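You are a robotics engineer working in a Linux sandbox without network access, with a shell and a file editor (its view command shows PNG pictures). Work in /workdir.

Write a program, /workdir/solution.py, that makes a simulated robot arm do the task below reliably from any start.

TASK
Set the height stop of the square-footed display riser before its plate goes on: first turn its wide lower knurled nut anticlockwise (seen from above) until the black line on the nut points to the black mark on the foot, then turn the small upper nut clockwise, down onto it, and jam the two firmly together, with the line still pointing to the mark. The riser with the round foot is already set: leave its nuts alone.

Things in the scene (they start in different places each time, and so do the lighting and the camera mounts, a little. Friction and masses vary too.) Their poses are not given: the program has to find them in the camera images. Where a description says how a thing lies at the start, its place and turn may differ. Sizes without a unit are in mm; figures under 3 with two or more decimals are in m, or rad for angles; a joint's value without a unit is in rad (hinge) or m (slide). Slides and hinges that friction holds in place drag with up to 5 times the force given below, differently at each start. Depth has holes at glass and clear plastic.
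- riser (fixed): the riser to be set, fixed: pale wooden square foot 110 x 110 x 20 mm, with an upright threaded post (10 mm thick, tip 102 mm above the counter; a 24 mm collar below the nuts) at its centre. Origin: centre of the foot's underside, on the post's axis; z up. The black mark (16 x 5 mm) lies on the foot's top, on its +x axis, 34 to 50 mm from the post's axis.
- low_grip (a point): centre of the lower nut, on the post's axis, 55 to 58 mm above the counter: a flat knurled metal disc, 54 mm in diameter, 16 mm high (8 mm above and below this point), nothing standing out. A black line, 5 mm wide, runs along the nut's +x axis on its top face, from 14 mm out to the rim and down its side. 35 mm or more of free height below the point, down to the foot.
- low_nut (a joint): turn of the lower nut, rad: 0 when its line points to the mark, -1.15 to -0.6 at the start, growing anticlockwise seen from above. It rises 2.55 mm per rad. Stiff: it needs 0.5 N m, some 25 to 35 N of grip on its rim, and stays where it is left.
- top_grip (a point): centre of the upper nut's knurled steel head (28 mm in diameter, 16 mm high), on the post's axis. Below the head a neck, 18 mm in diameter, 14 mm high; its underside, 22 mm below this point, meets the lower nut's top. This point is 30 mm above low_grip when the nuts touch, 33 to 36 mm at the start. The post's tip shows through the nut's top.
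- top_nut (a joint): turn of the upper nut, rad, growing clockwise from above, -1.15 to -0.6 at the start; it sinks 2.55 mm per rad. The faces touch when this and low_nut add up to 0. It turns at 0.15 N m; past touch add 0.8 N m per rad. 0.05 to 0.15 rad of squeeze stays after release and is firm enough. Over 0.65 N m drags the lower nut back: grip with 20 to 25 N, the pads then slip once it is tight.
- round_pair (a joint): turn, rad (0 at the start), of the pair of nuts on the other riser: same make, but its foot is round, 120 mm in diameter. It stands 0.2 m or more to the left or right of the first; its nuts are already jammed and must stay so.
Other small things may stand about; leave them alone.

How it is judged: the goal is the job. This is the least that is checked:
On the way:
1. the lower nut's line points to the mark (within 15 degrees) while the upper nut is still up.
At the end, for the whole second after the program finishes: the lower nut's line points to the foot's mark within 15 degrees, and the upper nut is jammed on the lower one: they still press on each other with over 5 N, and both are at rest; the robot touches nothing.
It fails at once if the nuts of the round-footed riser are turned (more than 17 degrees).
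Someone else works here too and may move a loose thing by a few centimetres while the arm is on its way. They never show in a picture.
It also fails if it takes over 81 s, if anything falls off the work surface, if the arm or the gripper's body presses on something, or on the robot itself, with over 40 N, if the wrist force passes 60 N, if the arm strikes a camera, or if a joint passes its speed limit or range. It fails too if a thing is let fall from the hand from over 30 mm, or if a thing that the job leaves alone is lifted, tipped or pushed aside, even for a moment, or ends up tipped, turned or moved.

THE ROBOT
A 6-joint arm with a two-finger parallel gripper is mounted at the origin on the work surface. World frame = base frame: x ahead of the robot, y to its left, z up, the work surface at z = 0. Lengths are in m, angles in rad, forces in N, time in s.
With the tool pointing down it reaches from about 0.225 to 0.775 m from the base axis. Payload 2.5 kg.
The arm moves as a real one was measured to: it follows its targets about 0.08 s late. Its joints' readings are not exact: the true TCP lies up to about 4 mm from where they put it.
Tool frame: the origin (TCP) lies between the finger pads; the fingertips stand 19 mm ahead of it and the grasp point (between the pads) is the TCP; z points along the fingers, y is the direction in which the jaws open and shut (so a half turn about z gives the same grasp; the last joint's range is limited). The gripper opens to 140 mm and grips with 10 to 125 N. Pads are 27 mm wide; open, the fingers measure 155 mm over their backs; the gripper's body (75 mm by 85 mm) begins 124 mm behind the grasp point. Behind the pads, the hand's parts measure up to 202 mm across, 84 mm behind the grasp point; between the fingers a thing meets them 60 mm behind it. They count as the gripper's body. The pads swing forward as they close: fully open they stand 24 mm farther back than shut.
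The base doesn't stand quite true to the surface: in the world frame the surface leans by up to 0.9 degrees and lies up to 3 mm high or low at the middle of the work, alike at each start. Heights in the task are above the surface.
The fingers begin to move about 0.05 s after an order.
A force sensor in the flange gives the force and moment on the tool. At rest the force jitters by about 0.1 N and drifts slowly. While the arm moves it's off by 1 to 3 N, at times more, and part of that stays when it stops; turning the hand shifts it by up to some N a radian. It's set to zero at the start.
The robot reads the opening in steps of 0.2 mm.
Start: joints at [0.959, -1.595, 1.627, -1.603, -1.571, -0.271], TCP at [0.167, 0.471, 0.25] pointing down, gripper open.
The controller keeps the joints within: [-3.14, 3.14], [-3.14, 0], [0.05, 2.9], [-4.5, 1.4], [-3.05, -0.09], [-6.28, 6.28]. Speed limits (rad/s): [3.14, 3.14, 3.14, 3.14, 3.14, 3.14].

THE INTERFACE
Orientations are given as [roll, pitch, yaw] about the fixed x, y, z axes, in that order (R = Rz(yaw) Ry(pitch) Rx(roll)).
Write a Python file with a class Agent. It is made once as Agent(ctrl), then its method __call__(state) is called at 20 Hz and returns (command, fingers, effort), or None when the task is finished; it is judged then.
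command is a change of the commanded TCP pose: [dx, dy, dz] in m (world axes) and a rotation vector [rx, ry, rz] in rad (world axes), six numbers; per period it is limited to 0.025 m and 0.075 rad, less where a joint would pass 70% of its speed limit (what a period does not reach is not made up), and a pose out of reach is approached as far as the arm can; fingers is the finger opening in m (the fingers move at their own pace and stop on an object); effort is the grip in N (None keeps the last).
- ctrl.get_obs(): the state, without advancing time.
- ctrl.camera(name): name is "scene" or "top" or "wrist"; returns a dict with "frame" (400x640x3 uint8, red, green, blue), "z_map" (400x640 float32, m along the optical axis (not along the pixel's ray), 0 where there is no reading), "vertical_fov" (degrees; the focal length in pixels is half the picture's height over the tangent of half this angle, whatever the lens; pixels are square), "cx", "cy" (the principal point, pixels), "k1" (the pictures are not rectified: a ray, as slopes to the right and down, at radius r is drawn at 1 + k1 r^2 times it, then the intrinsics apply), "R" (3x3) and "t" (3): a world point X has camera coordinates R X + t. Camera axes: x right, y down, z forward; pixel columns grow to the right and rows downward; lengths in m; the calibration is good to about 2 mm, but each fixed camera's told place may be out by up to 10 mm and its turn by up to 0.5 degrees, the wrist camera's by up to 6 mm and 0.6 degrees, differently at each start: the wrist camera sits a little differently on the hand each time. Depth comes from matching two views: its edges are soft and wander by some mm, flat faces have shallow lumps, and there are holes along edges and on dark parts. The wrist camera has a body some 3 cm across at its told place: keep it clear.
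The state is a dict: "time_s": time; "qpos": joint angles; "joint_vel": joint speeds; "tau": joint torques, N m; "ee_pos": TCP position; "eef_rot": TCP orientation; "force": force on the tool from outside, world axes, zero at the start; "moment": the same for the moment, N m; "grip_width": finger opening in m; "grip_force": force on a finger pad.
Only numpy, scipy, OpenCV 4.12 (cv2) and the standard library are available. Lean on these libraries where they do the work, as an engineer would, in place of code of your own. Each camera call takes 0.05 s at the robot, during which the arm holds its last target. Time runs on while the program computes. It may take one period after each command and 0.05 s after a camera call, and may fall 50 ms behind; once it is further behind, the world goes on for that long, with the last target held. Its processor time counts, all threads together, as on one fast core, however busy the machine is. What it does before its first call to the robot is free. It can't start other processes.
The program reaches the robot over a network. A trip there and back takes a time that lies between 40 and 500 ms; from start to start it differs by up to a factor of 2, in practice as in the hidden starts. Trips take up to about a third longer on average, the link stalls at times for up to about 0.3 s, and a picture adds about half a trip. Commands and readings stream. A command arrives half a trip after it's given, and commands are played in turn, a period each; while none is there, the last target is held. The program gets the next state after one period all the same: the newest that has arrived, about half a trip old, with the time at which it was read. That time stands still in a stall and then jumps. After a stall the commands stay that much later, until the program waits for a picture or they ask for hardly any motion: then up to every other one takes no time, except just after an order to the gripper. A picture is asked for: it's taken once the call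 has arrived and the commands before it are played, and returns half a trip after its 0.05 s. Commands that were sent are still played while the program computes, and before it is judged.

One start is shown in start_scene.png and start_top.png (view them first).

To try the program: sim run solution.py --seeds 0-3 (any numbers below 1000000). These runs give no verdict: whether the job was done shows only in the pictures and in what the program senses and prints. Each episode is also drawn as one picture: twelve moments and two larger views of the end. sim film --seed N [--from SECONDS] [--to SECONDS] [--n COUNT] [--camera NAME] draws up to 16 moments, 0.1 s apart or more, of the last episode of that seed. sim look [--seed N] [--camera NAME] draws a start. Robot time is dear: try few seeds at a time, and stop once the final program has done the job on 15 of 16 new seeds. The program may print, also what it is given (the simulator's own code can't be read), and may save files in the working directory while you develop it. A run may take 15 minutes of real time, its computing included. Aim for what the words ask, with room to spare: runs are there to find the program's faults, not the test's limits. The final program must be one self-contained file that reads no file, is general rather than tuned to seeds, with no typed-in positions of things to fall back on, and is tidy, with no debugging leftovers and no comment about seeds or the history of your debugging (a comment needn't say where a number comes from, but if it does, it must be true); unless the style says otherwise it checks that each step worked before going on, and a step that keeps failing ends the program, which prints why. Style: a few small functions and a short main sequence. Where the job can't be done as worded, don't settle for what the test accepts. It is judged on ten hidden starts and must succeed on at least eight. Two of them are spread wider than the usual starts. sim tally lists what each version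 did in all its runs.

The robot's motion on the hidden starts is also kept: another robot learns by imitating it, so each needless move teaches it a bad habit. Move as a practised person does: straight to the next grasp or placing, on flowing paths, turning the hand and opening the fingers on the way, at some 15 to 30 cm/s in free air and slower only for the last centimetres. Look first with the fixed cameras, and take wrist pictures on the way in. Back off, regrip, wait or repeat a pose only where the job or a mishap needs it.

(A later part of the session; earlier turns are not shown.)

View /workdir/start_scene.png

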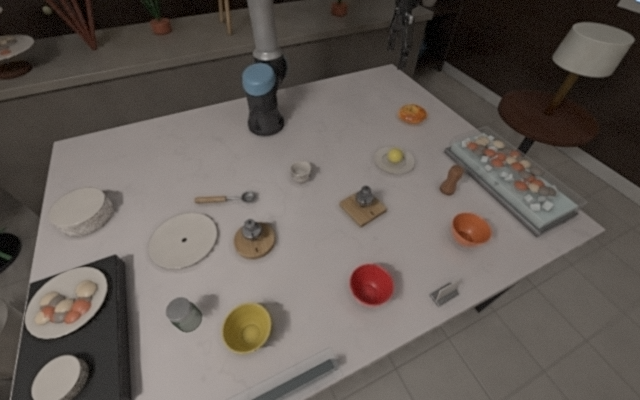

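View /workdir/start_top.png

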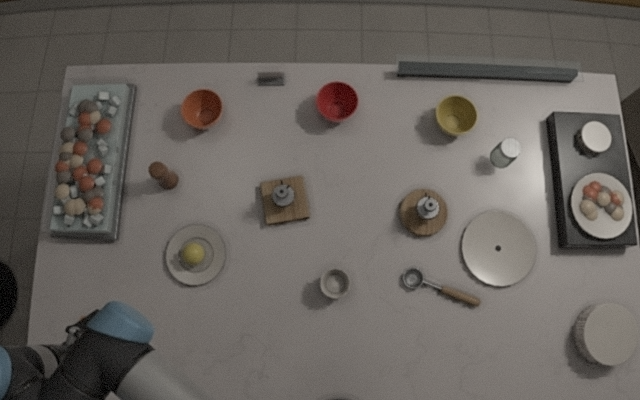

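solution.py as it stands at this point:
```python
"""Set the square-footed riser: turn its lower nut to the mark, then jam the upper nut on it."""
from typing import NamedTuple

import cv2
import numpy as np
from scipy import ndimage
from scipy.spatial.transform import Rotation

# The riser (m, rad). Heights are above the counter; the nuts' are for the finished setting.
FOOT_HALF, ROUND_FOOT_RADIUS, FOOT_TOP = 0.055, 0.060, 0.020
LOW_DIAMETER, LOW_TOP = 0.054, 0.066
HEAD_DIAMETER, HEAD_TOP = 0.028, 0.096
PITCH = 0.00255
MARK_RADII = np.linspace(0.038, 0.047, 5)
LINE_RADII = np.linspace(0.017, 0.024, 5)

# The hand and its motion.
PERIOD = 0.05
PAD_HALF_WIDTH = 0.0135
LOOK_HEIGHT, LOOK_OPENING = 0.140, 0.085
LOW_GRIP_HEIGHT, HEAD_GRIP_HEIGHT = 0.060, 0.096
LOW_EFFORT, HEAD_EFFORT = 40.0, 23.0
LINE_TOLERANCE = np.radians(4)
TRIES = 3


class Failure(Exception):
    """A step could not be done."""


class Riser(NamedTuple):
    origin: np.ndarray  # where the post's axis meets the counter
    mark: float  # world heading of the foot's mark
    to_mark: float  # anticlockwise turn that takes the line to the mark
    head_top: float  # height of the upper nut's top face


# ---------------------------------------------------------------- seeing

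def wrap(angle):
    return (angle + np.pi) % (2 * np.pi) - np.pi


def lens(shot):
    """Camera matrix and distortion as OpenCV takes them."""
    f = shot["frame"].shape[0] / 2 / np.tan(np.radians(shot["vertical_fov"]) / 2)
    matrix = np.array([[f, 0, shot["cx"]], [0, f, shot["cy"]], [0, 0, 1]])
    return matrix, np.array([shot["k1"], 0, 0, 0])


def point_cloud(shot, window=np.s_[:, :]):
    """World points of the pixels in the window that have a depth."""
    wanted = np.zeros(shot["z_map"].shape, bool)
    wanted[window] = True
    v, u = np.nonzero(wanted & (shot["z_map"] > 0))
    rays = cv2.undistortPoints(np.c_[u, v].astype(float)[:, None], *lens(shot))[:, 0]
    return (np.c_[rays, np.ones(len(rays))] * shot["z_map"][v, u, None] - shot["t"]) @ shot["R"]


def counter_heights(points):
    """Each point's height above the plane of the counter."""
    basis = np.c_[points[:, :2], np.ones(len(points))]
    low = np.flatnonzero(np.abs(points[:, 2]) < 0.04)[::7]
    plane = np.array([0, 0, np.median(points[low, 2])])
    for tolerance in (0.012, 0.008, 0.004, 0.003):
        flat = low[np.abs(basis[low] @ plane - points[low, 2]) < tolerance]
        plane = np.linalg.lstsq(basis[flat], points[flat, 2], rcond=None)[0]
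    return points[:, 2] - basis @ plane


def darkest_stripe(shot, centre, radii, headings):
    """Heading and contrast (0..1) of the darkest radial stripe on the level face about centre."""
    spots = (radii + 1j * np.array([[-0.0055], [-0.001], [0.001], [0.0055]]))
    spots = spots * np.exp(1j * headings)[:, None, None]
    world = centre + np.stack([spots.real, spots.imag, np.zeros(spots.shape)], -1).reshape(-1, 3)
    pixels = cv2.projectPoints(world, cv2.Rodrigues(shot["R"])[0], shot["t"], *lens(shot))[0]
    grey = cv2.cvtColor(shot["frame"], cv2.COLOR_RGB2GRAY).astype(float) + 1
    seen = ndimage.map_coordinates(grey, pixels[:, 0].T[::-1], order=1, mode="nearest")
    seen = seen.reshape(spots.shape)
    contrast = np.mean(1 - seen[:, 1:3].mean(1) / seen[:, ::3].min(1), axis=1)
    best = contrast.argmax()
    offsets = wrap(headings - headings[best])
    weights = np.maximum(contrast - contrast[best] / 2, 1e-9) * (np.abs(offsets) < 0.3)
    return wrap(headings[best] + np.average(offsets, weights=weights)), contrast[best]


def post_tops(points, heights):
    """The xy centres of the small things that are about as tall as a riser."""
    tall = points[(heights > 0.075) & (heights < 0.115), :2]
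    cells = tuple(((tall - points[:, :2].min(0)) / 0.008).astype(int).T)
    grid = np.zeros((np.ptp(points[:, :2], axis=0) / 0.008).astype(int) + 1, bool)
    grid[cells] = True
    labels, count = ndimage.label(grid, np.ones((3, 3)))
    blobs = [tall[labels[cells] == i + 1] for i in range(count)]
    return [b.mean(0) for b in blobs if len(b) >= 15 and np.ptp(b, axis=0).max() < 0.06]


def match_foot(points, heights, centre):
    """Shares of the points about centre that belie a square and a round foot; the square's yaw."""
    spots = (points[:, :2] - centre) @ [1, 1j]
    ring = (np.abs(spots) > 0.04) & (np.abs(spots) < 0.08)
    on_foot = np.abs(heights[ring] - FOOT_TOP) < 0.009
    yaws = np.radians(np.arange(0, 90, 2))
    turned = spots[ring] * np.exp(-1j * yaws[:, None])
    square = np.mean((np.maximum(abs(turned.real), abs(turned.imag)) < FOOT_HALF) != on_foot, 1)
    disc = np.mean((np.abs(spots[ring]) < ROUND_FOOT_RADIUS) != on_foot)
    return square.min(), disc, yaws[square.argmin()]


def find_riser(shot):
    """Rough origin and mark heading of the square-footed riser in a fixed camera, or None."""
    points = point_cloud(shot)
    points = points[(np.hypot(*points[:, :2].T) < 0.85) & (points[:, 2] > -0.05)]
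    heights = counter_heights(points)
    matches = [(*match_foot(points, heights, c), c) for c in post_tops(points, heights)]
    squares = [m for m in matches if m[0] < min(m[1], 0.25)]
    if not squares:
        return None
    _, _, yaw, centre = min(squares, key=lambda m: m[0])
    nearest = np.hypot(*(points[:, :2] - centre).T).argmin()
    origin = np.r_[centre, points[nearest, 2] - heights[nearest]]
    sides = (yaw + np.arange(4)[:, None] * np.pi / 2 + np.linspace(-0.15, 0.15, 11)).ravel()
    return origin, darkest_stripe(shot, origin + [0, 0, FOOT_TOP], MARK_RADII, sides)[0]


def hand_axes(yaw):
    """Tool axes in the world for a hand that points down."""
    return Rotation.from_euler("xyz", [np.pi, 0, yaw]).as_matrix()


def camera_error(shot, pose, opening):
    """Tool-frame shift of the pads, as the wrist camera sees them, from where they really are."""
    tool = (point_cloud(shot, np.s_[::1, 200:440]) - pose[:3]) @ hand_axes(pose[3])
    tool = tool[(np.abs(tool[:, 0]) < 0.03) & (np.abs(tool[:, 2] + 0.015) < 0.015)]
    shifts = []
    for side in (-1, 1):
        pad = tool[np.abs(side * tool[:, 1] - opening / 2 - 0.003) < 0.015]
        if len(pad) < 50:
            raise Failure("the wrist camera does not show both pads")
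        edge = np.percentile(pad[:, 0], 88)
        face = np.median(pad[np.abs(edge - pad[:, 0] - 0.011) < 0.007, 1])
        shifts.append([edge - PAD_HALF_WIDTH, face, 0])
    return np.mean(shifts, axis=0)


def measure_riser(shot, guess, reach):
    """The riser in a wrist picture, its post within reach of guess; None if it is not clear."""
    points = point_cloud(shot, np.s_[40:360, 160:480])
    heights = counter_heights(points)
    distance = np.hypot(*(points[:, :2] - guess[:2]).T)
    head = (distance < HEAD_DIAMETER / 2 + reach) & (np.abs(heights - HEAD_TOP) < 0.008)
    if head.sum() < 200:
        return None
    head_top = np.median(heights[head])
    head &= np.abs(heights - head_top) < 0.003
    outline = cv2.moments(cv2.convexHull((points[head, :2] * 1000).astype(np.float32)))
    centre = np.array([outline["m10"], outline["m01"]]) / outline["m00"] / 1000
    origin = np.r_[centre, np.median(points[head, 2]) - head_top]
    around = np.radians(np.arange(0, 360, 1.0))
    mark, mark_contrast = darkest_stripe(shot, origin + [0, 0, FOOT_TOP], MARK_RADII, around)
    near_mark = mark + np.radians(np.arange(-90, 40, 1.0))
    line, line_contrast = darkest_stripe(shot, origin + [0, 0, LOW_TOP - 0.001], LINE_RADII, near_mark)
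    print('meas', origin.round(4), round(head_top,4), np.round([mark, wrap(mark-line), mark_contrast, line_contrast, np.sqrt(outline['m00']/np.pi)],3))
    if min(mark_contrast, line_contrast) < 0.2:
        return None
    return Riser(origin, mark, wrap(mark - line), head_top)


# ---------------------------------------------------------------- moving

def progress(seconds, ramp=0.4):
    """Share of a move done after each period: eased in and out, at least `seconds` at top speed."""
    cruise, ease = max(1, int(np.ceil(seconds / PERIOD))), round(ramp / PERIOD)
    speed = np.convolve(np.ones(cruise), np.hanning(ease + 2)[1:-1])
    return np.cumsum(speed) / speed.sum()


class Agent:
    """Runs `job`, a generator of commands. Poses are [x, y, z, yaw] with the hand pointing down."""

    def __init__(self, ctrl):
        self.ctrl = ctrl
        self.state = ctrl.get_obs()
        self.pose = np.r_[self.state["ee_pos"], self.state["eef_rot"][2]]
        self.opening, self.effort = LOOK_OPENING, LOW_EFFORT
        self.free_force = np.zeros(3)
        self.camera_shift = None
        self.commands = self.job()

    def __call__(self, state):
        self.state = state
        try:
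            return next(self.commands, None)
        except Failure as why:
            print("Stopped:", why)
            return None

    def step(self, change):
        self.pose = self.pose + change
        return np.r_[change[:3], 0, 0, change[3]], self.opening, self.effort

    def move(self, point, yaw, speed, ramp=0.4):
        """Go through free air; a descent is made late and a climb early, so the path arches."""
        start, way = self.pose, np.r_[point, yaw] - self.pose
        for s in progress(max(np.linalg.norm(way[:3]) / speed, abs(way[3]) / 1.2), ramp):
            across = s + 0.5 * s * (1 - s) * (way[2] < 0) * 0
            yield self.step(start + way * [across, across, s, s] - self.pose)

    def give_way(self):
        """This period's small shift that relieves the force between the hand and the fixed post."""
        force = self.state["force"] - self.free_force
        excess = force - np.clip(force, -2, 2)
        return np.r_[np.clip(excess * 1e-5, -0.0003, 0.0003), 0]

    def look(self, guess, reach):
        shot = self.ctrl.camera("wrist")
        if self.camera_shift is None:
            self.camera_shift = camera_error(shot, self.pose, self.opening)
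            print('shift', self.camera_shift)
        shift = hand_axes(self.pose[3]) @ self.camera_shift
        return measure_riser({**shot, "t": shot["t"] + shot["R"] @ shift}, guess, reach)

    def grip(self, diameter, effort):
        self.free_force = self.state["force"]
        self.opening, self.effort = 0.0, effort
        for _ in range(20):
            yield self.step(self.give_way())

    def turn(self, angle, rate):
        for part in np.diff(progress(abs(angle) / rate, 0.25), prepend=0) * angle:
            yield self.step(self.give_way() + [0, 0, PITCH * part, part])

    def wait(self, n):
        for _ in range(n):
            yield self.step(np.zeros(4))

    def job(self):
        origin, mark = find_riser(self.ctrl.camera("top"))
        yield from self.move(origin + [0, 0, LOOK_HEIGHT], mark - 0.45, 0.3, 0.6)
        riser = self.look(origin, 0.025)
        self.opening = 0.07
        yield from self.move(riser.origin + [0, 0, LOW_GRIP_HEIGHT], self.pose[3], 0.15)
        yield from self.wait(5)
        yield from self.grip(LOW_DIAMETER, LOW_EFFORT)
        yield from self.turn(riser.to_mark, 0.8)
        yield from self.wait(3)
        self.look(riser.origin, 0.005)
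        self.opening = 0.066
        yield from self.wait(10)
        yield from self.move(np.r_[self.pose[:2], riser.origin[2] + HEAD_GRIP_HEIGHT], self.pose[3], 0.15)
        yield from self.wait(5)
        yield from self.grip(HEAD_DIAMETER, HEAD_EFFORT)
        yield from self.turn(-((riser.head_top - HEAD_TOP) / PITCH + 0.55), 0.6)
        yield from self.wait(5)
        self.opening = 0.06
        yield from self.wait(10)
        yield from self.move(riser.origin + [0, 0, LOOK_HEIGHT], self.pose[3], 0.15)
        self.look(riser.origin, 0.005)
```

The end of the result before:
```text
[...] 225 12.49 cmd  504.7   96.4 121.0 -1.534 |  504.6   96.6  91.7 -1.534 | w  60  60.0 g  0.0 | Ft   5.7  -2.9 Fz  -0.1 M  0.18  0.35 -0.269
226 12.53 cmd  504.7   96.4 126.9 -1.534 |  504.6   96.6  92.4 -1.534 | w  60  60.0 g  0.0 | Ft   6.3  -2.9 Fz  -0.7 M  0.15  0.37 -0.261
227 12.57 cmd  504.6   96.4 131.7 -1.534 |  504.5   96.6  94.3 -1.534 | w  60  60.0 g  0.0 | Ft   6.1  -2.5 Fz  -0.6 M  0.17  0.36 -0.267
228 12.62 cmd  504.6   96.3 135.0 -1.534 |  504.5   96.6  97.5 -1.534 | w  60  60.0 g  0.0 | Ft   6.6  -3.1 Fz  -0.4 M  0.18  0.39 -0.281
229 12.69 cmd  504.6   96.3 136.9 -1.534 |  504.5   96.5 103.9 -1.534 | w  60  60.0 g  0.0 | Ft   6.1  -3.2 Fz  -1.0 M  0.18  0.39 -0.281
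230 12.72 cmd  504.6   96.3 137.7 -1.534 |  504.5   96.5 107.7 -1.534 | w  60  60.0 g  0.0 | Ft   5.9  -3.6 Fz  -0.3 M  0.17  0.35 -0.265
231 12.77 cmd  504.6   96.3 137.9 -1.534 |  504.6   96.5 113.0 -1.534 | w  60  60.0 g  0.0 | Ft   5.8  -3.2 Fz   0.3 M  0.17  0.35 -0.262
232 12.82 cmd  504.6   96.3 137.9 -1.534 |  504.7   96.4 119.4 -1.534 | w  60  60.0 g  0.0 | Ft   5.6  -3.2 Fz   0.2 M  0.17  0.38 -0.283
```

```bash
cd /workdir; python3 - <<'E'
s=open('solution.py').read()
head=s[:s.index('# The riser (m')]
see=s[s.index('# ---------------------------------------------------------------- seeing'):s.index('def find_riser')]
cam=s[s.index('def hand_axes'):s.index('def measure_riser')].replace('np.s_[::1, 200:440]','np.s_[:, 200:440]')
consts='''# The riser (m, rad). Heights are above the counter; the nuts' are for the finished setting.
FOOT_HALF, ROUND_FOOT_RADIUS, FOOT_TOP = 0.055, 0.060, 0.020
LOW_DIAMETER, LOW_TOP = 0.054, 0.066
HEAD_DIAMETER, HEAD_TOP = 0.028, 0.096
PITCH = 0.00255
MARK_RADII = np.linspace(0.038, 0.047, 5)
LINE_RADII = np.linspace(0.017, 0.024, 5)
MIN_CONTRAST = 0.25

# The hand (m, rad, s).
PERIOD = 0.05
PAD_HALF_WIDTH = 0.0135
LOOK_HEIGHT, LOOK_OPENING, CLEAR_OPENING = 0.140, 0.085, 0.070
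LOOK_YAW = -0.3  # from the mark's heading; keeps line and mark in view through both turns
LOW_GRIP_HEIGHT, HEAD_GRIP_HEIGHT = 0.060, 0.099  # at the head, the tips clear the lower nut

# The two turns (N, N m, rad). There is one grip force for each try.
LOW_EFFORTS, HEAD_EFFORTS = (38, 60, 100), (22, 25, 35)
SET_TOLERANCE, END_TOLERANCE = np.radians(5), np.radians(9)
TIGHT_RISE, TIGHT_TORQUE, JAMMED_TORQUE = 0.10, 0.42, 0.25
EXTRA_SQUEEZE, LONGEST_TURN = 0.2, 1.8


class Failure(Exception):
    """A step could not be done."""


class Riser(NamedTuple):
    origin: np.ndarray  # where the post's axis meets the counter
    mark: float  # world heading of the foot's mark
    to_mark: float  # anticlockwise turn that takes the line to the mark


'''
find='''def find_mark(shot, origin, side):
    """Heading and contrast of the mark, given the heading of any one side of the foot."""
    headings = side + np.arange(4)[:, None] * np.pi / 2 + np.linspace(-0.25, 0.25, 25)
    return darkest_stripe(shot, origin + [0, 0, FOOT_TOP], MARK_RADII, headings.ravel())


def find_riser(shot):
    """Rough origin and mark heading of the square-footed riser in a fixed camera, or None."""
    points = point_cloud(shot)
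    points = points[(np.hypot(*points[:, :2].T) < 0.85) & (points[:, 2] > -0.05)]
    heights = counter_heights(points)
    matches = [(*match_foot(points, heights, c), c) for c in post_tops(points, heights)]
    squares = [m for m in matches if m[0] < min(m[1], 0.25)]
    if not squares:
        return None
    _, _, side, centre = min(squares, key=lambda m: m[0])
    nearest = np.hypot(*(points[:, :2] - centre).T).argmin()
    origin = np.r_[centre, points[nearest, 2] - heights[nearest]]
    return origin, find_mark(shot, origin, side)[0]


'''
rest='''def find_post(shot, guess, reach):
    """The riser's origin, from the upper nut's top face within reach of guess, or None."""
    points = point_cloud(shot, np.s_[40:360, 160:480])
    heights = counter_heights(points)
    near = np.hypot(*(points[:, :2] - guess[:2]).T) < HEAD_DIAMETER / 2 + reach
    face = near & (np.abs(heights - HEAD_TOP) < 0.008)
    if face.sum() < 200:
        return None
    face &= np.abs(heights - np.median(heights[face])) < 0.003
    outline = cv2.moments(cv2.convexHull((points[face, :2] * 1000).astype(np.float32)))
    centre = np.array([outline["m10"], outline["m01"]]) / outline["m00"] / 1000
    return np.r_[centre, np.median(points[face, 2] - heights[face])]


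def turn_to_mark(shot, origin, mark):
    """Anticlockwise turn that takes the lower nut's line to the mark; None if it does not show."""
    headings = mark + np.radians(np.arange(-100, 40))
    line, contrast = darkest_stripe(shot, origin + [0, 0, LOW_TOP], LINE_RADII, headings)
    return wrap(mark - line) if contrast > MIN_CONTRAST else None


# ---------------------------------------------------------------- moving

def progress(seconds, ramp):
    """Share done after each period of a move that takes `seconds` at top speed, eased by `ramp`."""
    cruise = np.ones(max(1, int(np.ceil(seconds / PERIOD))))
    speed = np.convolve(cruise, np.hanning(round(ramp / PERIOD) + 2)[1:-1])
    return np.cumsum(speed) / speed.sum()


def is_tight(record):
    """Whether the (turn, torque) record of the upper nut shows that the faces have met.

    The sensor's zero wanders as the hand turns, so the torque is compared with that of shortly
    before. The first tenth of a radian, in which the pads take up the load, is left out.
    """
    turn, torque = np.array(record).T
    now = np.median(torque[-3:])
    before = (turn > 0.1) & (np.abs(turn[-1] - turn - 0.27) < 0.08)
    return now > TIGHT_TORQUE or (before.any() and now - np.median(torque[before]) > TIGHT_RISE)


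class Agent:
    """Plays `job`, a generator of commands. A pose is [x, y, z, yaw], the hand pointing down."""

    def __init__(self, ctrl):
        self.ctrl = ctrl
        self.state = ctrl.get_obs()
        self.pose = np.r_[self.state["ee_pos"], self.state["eef_rot"][2]]  # as commanded
        self.opening, self.effort = LOOK_OPENING, LOW_EFFORTS[0]
        self.unloaded = self.state  # the last state before the pads closed
        self.camera_shift = None
        self.commands = self.job()

    def __call__(self, state):
        self.state = state
        try:
            return next(self.commands, None)
        except Failure as why:
            print("Stopped:", why)
            return None

    def step(self, change):
        self.pose = self.pose + change
        return np.r_[change[:3], 0, 0, change[3]], self.opening, self.effort

    def move(self, riser_origin, height, yaw=None, speed=0.15, ramp=0.35):
        """Go to a height on the post's axis, on a path that lines up before it comes down."""
        start = self.pose
        way = np.r_[riser_origin + [0, 0, height] - start[:3], 0]
        if yaw is not None:
            way[3] = wrap(yaw - start[3])
        steep = abs(way[2]) > np.hypot(*way[:2])
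        for s in progress(max(np.linalg.norm(way[:3]) / speed, abs(way[3]) / 1.2), ramp):
            across, up = (s * (2 - s), s) if steep else (s, s * s)
            yield self.step(start + way * [across, across, up, s] - self.pose)

    def screw(self, angle):
        """One period of turning with the thread, giving way to any side load from the post."""
        force = self.state["force"] - self.unloaded["force"]
        give = np.clip(8e-6 * (force - np.clip(force, -3, 3)), -0.0003, 0.0003)
        return self.step(np.r_[give + [0, 0, PITCH * angle], angle])

    def torque(self):
        """Anticlockwise moment on the hand since the pads closed."""
        return self.state["moment"][2] - self.unloaded["moment"][2]

    def grip(self, diameter, effort):
        self.opening, self.effort = 0.0, effort
        self.unloaded = self.state
        for _ in range(40):
            yield self.screw(0)
            if self.state["grip_force"] == 0:
                self.unloaded = self.state
            elif self.state["grip_force"] > 0.7 * effort:
                if abs(self.state["grip_width"] - diameter) < 0.005:
                    return
        yield from self.release()
        raise Failure(f"the pads did not close on the {diameter * 1000:.0f} mm nut")

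    def release(self):
        self.opening = CLEAR_OPENING
        yield self.step(np.zeros(4))

    def wrist_picture(self):
        """A wrist picture whose camera pose is corrected by where the pads show in the first."""
        shot = self.ctrl.camera("wrist")
        if self.camera_shift is None:
            self.camera_shift = camera_error(shot, self.pose, self.opening)
        return {**shot, "t": shot["t"] + shot["R"] @ hand_axes(self.pose[3]) @ self.camera_shift}

    def check_line(self, riser):
        """The turn that the lower nut's line still lacks."""
        for _ in range(3):
            shot = self.wrist_picture()
            origin = find_post(shot, riser.origin, 0.006)
            lack = turn_to_mark(shot, riser.origin if origin is None else origin, riser.mark)
            if lack is not None:
                return lack
        raise Failure("the lower nut's line does not show in the wrist camera")

    # ------------------------------------------------------------ the steps of the job

    def approach(self):
        """Find the riser, go above it with the camera on the mark's side, and measure it."""
        found = find_riser(self.ctrl.camera("top")) or find_riser(self.ctrl.camera("scene"))
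        if not found:
            raise Failure("no square-footed riser shows in the fixed cameras")
        guess, heading = found
        for _ in range(4):
            yield from self.move(guess, LOOK_HEIGHT, heading + LOOK_YAW, speed=0.3, ramp=0.55)
            shot = self.wrist_picture()
            origin = find_post(shot, guess, 0.03)
            if origin is None:
                continue
            mark, contrast = find_mark(shot, origin, heading)
            lack = turn_to_mark(shot, origin, mark)
            if contrast > MIN_CONTRAST and lack is not None and abs(wrap(mark - heading)) < 0.5:
                return Riser(origin, mark, lack)
            guess, heading = origin, mark if contrast > MIN_CONTRAST else heading + np.pi / 2
        raise Failure("the post, the mark and the line do not all show in the wrist camera")

    def set_lower_nut(self, riser, lack):
        """Turn the lower nut until a picture shows its line on the mark."""
        self.opening = CLEAR_OPENING
        yield from self.move(riser.origin, LOW_GRIP_HEIGHT, riser.mark + LOOK_YAW)
        yield from self.grip(LOW_DIAMETER, LOW_EFFORTS[0])
        for self.effort in LOW_EFFORTS:
            for share in np.diff(progress(abs(lack) / 0.9, 0.3), prepend=0):
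                yield self.screw(share * lack)
            lack = self.check_line(riser)
            if abs(lack) < SET_TOLERANCE:
                break
        yield from self.release()
        if abs(lack) >= SET_TOLERANCE:
            raise Failure(f"the lower nut stays {np.degrees(lack):.0f} degrees short of the mark")

    def tighten(self):
        """Turn clockwise until the faces meet, and a little on; return the torque then held."""
        start, end, rate, record = self.pose[3], LONGEST_TURN, 0.0, []
        while (sent := start - self.pose[3]) < end - 0.005:
            done = wrap(start - self.state["eef_rot"][2])
            record.append((done, self.torque()))
            if end == LONGEST_TURN and is_tight(record):
                end = min(end, done + EXTRA_SQUEEZE)
            # The readings come late: slow down where contact can come, and never run far ahead.
            cruise = np.interp(sent, [0.45, 0.7], [0.9, 0.5])
            ahead = max(0.0, max(done + 0.3, 0.8) - sent)
            rate = min(rate + 0.25, cruise, 8 * max(0.0, end - sent), 10 * ahead)
            yield self.screw(-rate * PERIOD)
            if len(record) > 200:
                raise Failure("the hand does not follow while turning the upper nut")
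        for _ in range(2):
            yield self.screw(0)

    def jam_upper_nut(self, riser, effort):
        """Jam the upper nut and lift off; return whether the torque showed it to be tight."""
        yield from self.move(riser.origin, HEAD_GRIP_HEIGHT, riser.mark + 0.5 if self.pose[3] < riser.mark else None)
        yield from self.grip(HEAD_DIAMETER, effort)
        yield from self.tighten()
        yield from self.release()
        held = []
        for command in self.move(riser.origin, LOOK_HEIGHT):
            if self.state["grip_force"] > 0.7 * effort:
                held.append(self.torque())
            yield command
        return held

    def job(self):
        riser = yield from self.approach()
'''
open('solution.py','w').write(head+consts+see+find+cam+rest)
E
python3 - <<'E'
s=open('/workdir/solution.py').read()
i=s.index('    def jam_upper_nut')
s=s[:i]+'''    def jam_upper_nut(self, riser, effort, yaw):
        """Jam the upper nut and lift off; return the torque that the pads were holding."""
        yield from self.move(riser.origin, HEAD_GRIP_HEIGHT, yaw)
        yield from self.grip(HEAD_DIAMETER, effort)
        yield from self.tighten()
        yield from self.release()
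        held = [self.torque()]
        for command in self.move(riser.origin, LOOK_HEIGHT):
            if self.state["grip_force"] > 0.7 * effort:
                held.append(self.torque())
            yield command
        return np.median(held[-3:])

    def job(self):
        riser = yield from self.approach()
        lack = riser.to_mark
        for effort in HEAD_EFFORTS:
            if abs(lack) > END_TOLERANCE:
                yield from self.set_lower_nut(riser, lack)
            loaded = yield from self.jam_upper_nut(riser, effort)
            lack = self.check_line(riser)
            self.state = self.ctrl.get_obs()
            torque = loaded - self.torque()  # the drop at release is free of the sensor's drift
            if torque > JAMMED_TORQUE and abs(lack) <= END_TOLERANCE:
                print(f"Done: line {np.degrees(lack):.1f} degrees from the mark, "
                      f"jammed with {torque:.2f} N m.")
                return
        raise Failure(f"jammed with only {torque:.2f} N m or line {np.degrees(lack):.0f} degrees off")
'''
s=s.replace('''    def jam_upper_nut(self, riser, effort, yaw):
        """Jam the upper nut and lift off; return the torque that the pads were holding."""
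        yield from self.move(riser.origin, HEAD_GRIP_HEIGHT, yaw)
''','''    def jam_upper_nut(self, riser, effort):
        """Jam the upper nut and lift off; return the torque read just before the pads let go."""
        yaw = riser.mark + max(wrap(self.pose[3] - riser.mark), 0)  # wound back on a second try
        yield from self.move(riser.origin, HEAD_GRIP_HEIGHT, yaw)
''').replace('"""Turn clockwise until the faces meet, and a little on; return the torque then held."""','"""Turn the upper nut clockwise until the faces meet, and a little on."""')
s=s.replace('''        raise Failure(f"jammed with only {torque:.2f} N m or line {np.degrees(lack):.0f} degrees off")''','''        raise Failure(f"the jam does not hold true: {torque:.2f} N m, "
                      f"line {np.degrees(lack):.0f} degrees from the mark")''')
open('/workdir/solution.py','w').write(s)
E
cat > an.py <<'E'
import pickle,glob,sys,numpy as np,cv2
from solution import *
import solution as S
np.set_printoptions(suppress=True,linewidth=200,precision=3)
fs=sorted(glob.glob('data/run*'))[-int(sys.argv[1]):];tiles=[]
for f in fs:
    L=pickle.load(open(f,'rb'));print(f)
    o,m=find_riser(L['shots'][0][1]);sh=None;row=[]
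    for n,w,p,op,st in L['shots'][1:]:
        if n!='wrist':continue
        first=sh is None
        if first:sh=camera_error(w,p,op);print('  shift',sh*1e3)
        w={**w,'t':w['t']+w['R']@hand_axes(p[3])@sh}
        o2=find_post(w,o,.03 if first else .006)
        if first:print('  coarse err',(o2-o)*1e3);o=o2;m,c=find_mark(w,o,m);print('  mark',round(m,2),round(c,2))
        l,c=darkest_stripe(w,o2+[0,0,LOW_TOP],LINE_RADII,m+np.radians(np.arange(-100,40)))
        print('  ',o2*1e3,'lack %.3f c %.2f'%(wrap(m-l),c))
        row.append(cv2.convertScaleAbs(w['frame'][120:290,235:405,::-1],alpha=1.4))
    im=np.full((170,400,3),255,'u1')
    r=[(st['eef_rot'][2],st['moment'][2]) for st,p,op,e in L['rows'] if st['grip_force']>10 and st['grip_width']<.04]
    r=np.array(r);x=-wrap(r[:,0]-r[0,0]);y=r[:,1]-r[0,1]
    for g in np.arange(0,.7,.1):im[int(160-g*250)]=210
    for g in np.arange(0,2,.2):im[:,int(g*210)]=210
    for a,b in zip(x,y):cv2.circle(im,(int(a*210),int(160-b*250)),1,(0,0,200),-1)
    tiles.append(np.hstack((row+[row[0]*0]*3)[:3]+[im]))
if len(tiles)%2:tiles.append(tiles[0]*0)
cv2.imwrite('a.png',np.vstack([np.hstack(tiles[i:i+2]) for i in range(0,len(tiles),2)]))
E
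cat solution.py tail.py > dev.py; sim run dev.py --seeds 0-3; python3 an.py 4
```

View /workdir/a.png

```text
seed 0: ran (11.88 s, 0.07 s of it while the program computed)
  peaks (forces smoothed over 0.04 s; joint_speed as a share of its limit): {'wrist_N': 6.66, 'joint_speed': 0.28}
  printed:
    Done: line 0.5 degrees from the mark, jammed with 0.47 N m.
    /workdir/data/run_1799219596257.pkl
seed 1: ran (11.34 s, 0.14 s of it while the program computed)
  peaks (forces smoothed over 0.04 s; joint_speed as a share of its limit): {'wrist_N': 10.66, 'joint_speed': 0.28}
  printed:
    Done: line 0.3 degrees from the mark, jammed with 0.48 N m.
    /workdir/data/run_1799219598588.pkl
seed 2: ran (12.97 s, 0.09 s of it while the program computed)
  peaks (forces smoothed over 0.04 s; joint_speed as a share of its limit): {'wrist_N': 15.2, 'joint_speed': 0.28}
  printed:
    Done: line -1.9 degrees from the mark, jammed with 0.49 N m.
    /workdir/data/run_1799219601175.pkl
seed 3: ran (12.21 s, 0.1 s of it while the program computed)
  peaks (forces smoothed over 0.04 s; joint_speed as a share of its limit): {'wrist_N': 10.42, 'joint_speed': 0.28}
  printed:
    Done: line 1.2 degrees from the mark, jammed with 0.46 N m.
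    /workdir/data/run_1799219598549.pkl
seed 0 drawn, picture: /workdir/pics/film_13_0.png
seed 1 drawn, picture: /workdir/pics/film_13_1.png
seed 2 drawn, picture: /workdir/pics/film_13_2.png
seed 3 drawn, picture: /workdir/pics/film_13_3.png
4 run
data/run_1799219596257.pkl
  shift [-4.102  2.731  0.   ]
  coarse err [-2.798  1.726 -1.219]
  mark -0.57 0.73
   [ 530.251 -245.056    3.076] lack 0.627 c 0.82
   [ 530.905 -244.974    2.624] lack 0.040 c 0.81
   [ 529.841 -245.439    2.738] lack 0.009 c 0.77
data/run_1799219598549.pkl
  shift [-0.642  1.313  0.   ]
  coarse err [-0.664  3.483 -3.265]
  mark -0.01 0.7
   [427.85  194.956   1.241] lack 1.067 c 0.66
   [428.187 196.279   1.278] lack 0.065 c 0.69
   [427.86  194.775   1.225] lack 0.021 c 0.70
data/run_1799219598588.pkl
  shift [-3.161 -3.213  0.   ]
  coarse err [  6.556 -12.808   3.001]
  mark 0.82 0.55
   [520.9   178.236  -0.034] lack 1.109 c 0.35
   [520.739 179.75    0.012] lack 0.058 c 0.60
   [520.831 177.819  -0.134] lack 0.005 c 0.54
data/run_1799219601175.pkl
  shift [-5.078  2.371  0.   ]
  coarse err [-7.942 -2.795 -5.071]
  mark -0.34 0.68
   [ 492.983 -196.35    -0.732] lack 0.793 c 0.68
   [ 493.657 -194.741   -0.859] lack 0.027 c 0.70
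   [ 491.965 -196.541   -0.784] lack -0.033 c 0.67
```

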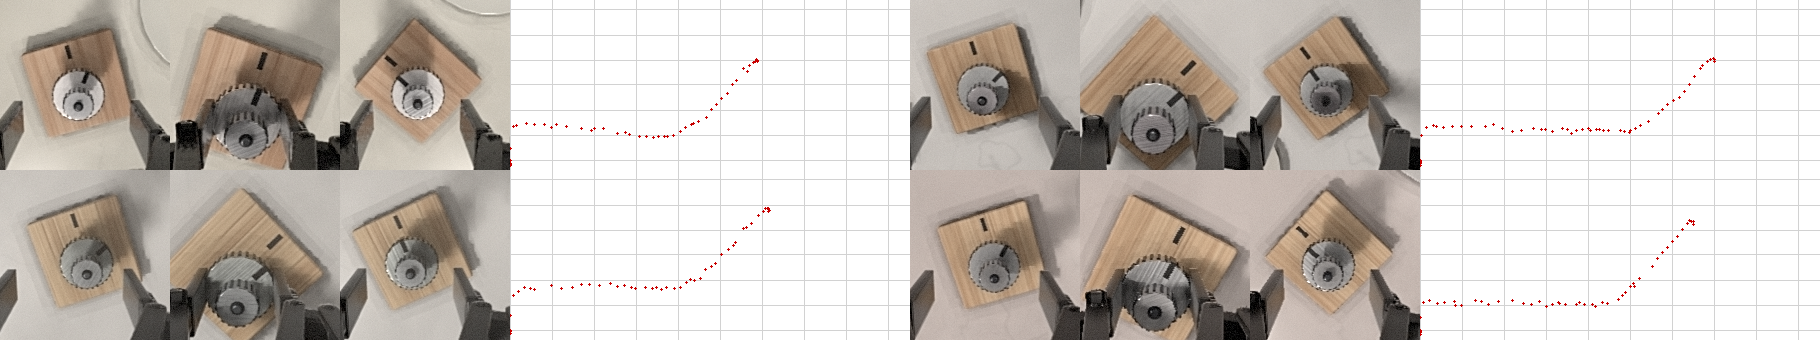

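```bash
cd /workdir; cat > t4.py <<'E'
import pickle,glob,sys,numpy as np,cv2
from solution import *
np.set_printoptions(suppress=True,linewidth=200,precision=3)
T=[]
for f in sorted(glob.glob('data/run*'))[-4:]:
    L=pickle.load(open(f,'rb'));o,m=find_riser(L['shots'][0][1]);sh=None;row=[]
    for n,w,p,op,st in L['shots'][1:]:
        first=sh is None
        if first:sh=camera_error(w,p,op)
        dy=wrap(np.arctan2(w['R'][0,1],w['R'][0,0])+np.pi/2-p[3])
        w={**w,'t':w['t']+w['R']@hand_axes(p[3])@sh}
        o2=find_post(w,o,.03 if first else .006)
        if first:o=o2;m,c=find_mark(w,o,m)
        H=m+np.radians(np.arange(-100,40));l,c=darkest_stripe(w,o2+[0,0,LOW_TOP],LINE_RADII,H)
        c2=darkest_stripe(w,o2+[0,0,LOW_TOP],LINE_RADII,H[abs(wrap(H-l))>.3])[1]
        print('yawlag %.3f lack %.3f  lack(o0) %.3f mark %.3f c %.2f bg %.2f'%(dy,wrap(m-l),turn_to_mark(w,o,m),find_mark(w,o2,m)[0]-m,c,c2),hand_axes(p[3]).T@(o2-o)*1e3)
        g=np.arange(-55,55,.25)/1e3;X,Y=np.meshgrid(g,g);W=o2+np.stack([X*np.cos(m)-Y*np.sin(m),X*np.sin(m)+Y*np.cos(m),0*X+LOW_TOP],-1)
        px=cv2.projectPoints(W.reshape(-1,3),cv2.Rodrigues(w['R'])[0],w['t'],*lens(w))[0].reshape(440,440,2).astype('f4')
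        im=cv2.convertScaleAbs(cv2.remap(w['frame'][...,::-1],px,None,cv2.INTER_CUBIC),alpha=1.4)
        cv2.circle(im,(220,220),108,(0,255,0),1);cv2.line(im,(220,220),(440,220),(0,0,255),1);row.append(im[::-1])
    T.append(np.hstack(row))
cv2.imwrite('a.png',np.vstack(T))
E
python3 t4.py
```

View /workdir/a.png

View /workdir/pics/film_13_2.png

```text
yawlag 0.002 lack 0.627  lack(o0) 0.627 mark 0.001 c 0.82 bg -0.03 [0. 0. 0.]
yawlag -0.010 lack 0.040  lack(o0) 0.012 mark -0.004 c 0.81 bg 0.16 [ 0.616 -0.235  0.452]
yawlag 0.000 lack 0.009  lack(o0) 0.039 mark 0.006 c 0.77 bg 0.07 [0.317 0.463 0.338]
yawlag 0.003 lack 1.067  lack(o0) 1.067 mark -0.000 c 0.66 bg 0.03 [0. 0. 0.]
yawlag -0.010 lack 0.065  lack(o0) 0.001 mark -0.023 c 0.69 bg 0.10 [ 1.155 -0.728 -0.037]
yawlag 0.000 lack 0.021  lack(o0) 0.029 mark 0.002 c 0.70 bg 0.01 [0.116 0.138 0.016]
yawlag 0.001 lack 1.109  lack(o0) 1.109 mark -0.000 c 0.35 bg 0.02 [0. 0. 0.]
yawlag -0.010 lack 0.058  lack(o0) -0.002 mark -0.013 c 0.60 bg 0.02 [ 1.52  -0.07  -0.046]
yawlag 0.000 lack 0.005  lack(o0) 0.018 mark 0.009 c 0.54 bg 0.06 [-0.225  0.359  0.099]
yawlag 0.002 lack 0.793  lack(o0) 0.793 mark -0.001 c 0.68 bg -0.00 [0. 0. 0.]
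yawlag -0.010 lack 0.027  lack(o0) -0.058 mark -0.013 c 0.70 bg 0.12 [ 0.908 -1.49   0.127]
yawlag 0.000 lack -0.033  lack(o0) -0.007 mark 0.010 c 0.67 bg 0.03 [-0.241  1.007  0.052]
```

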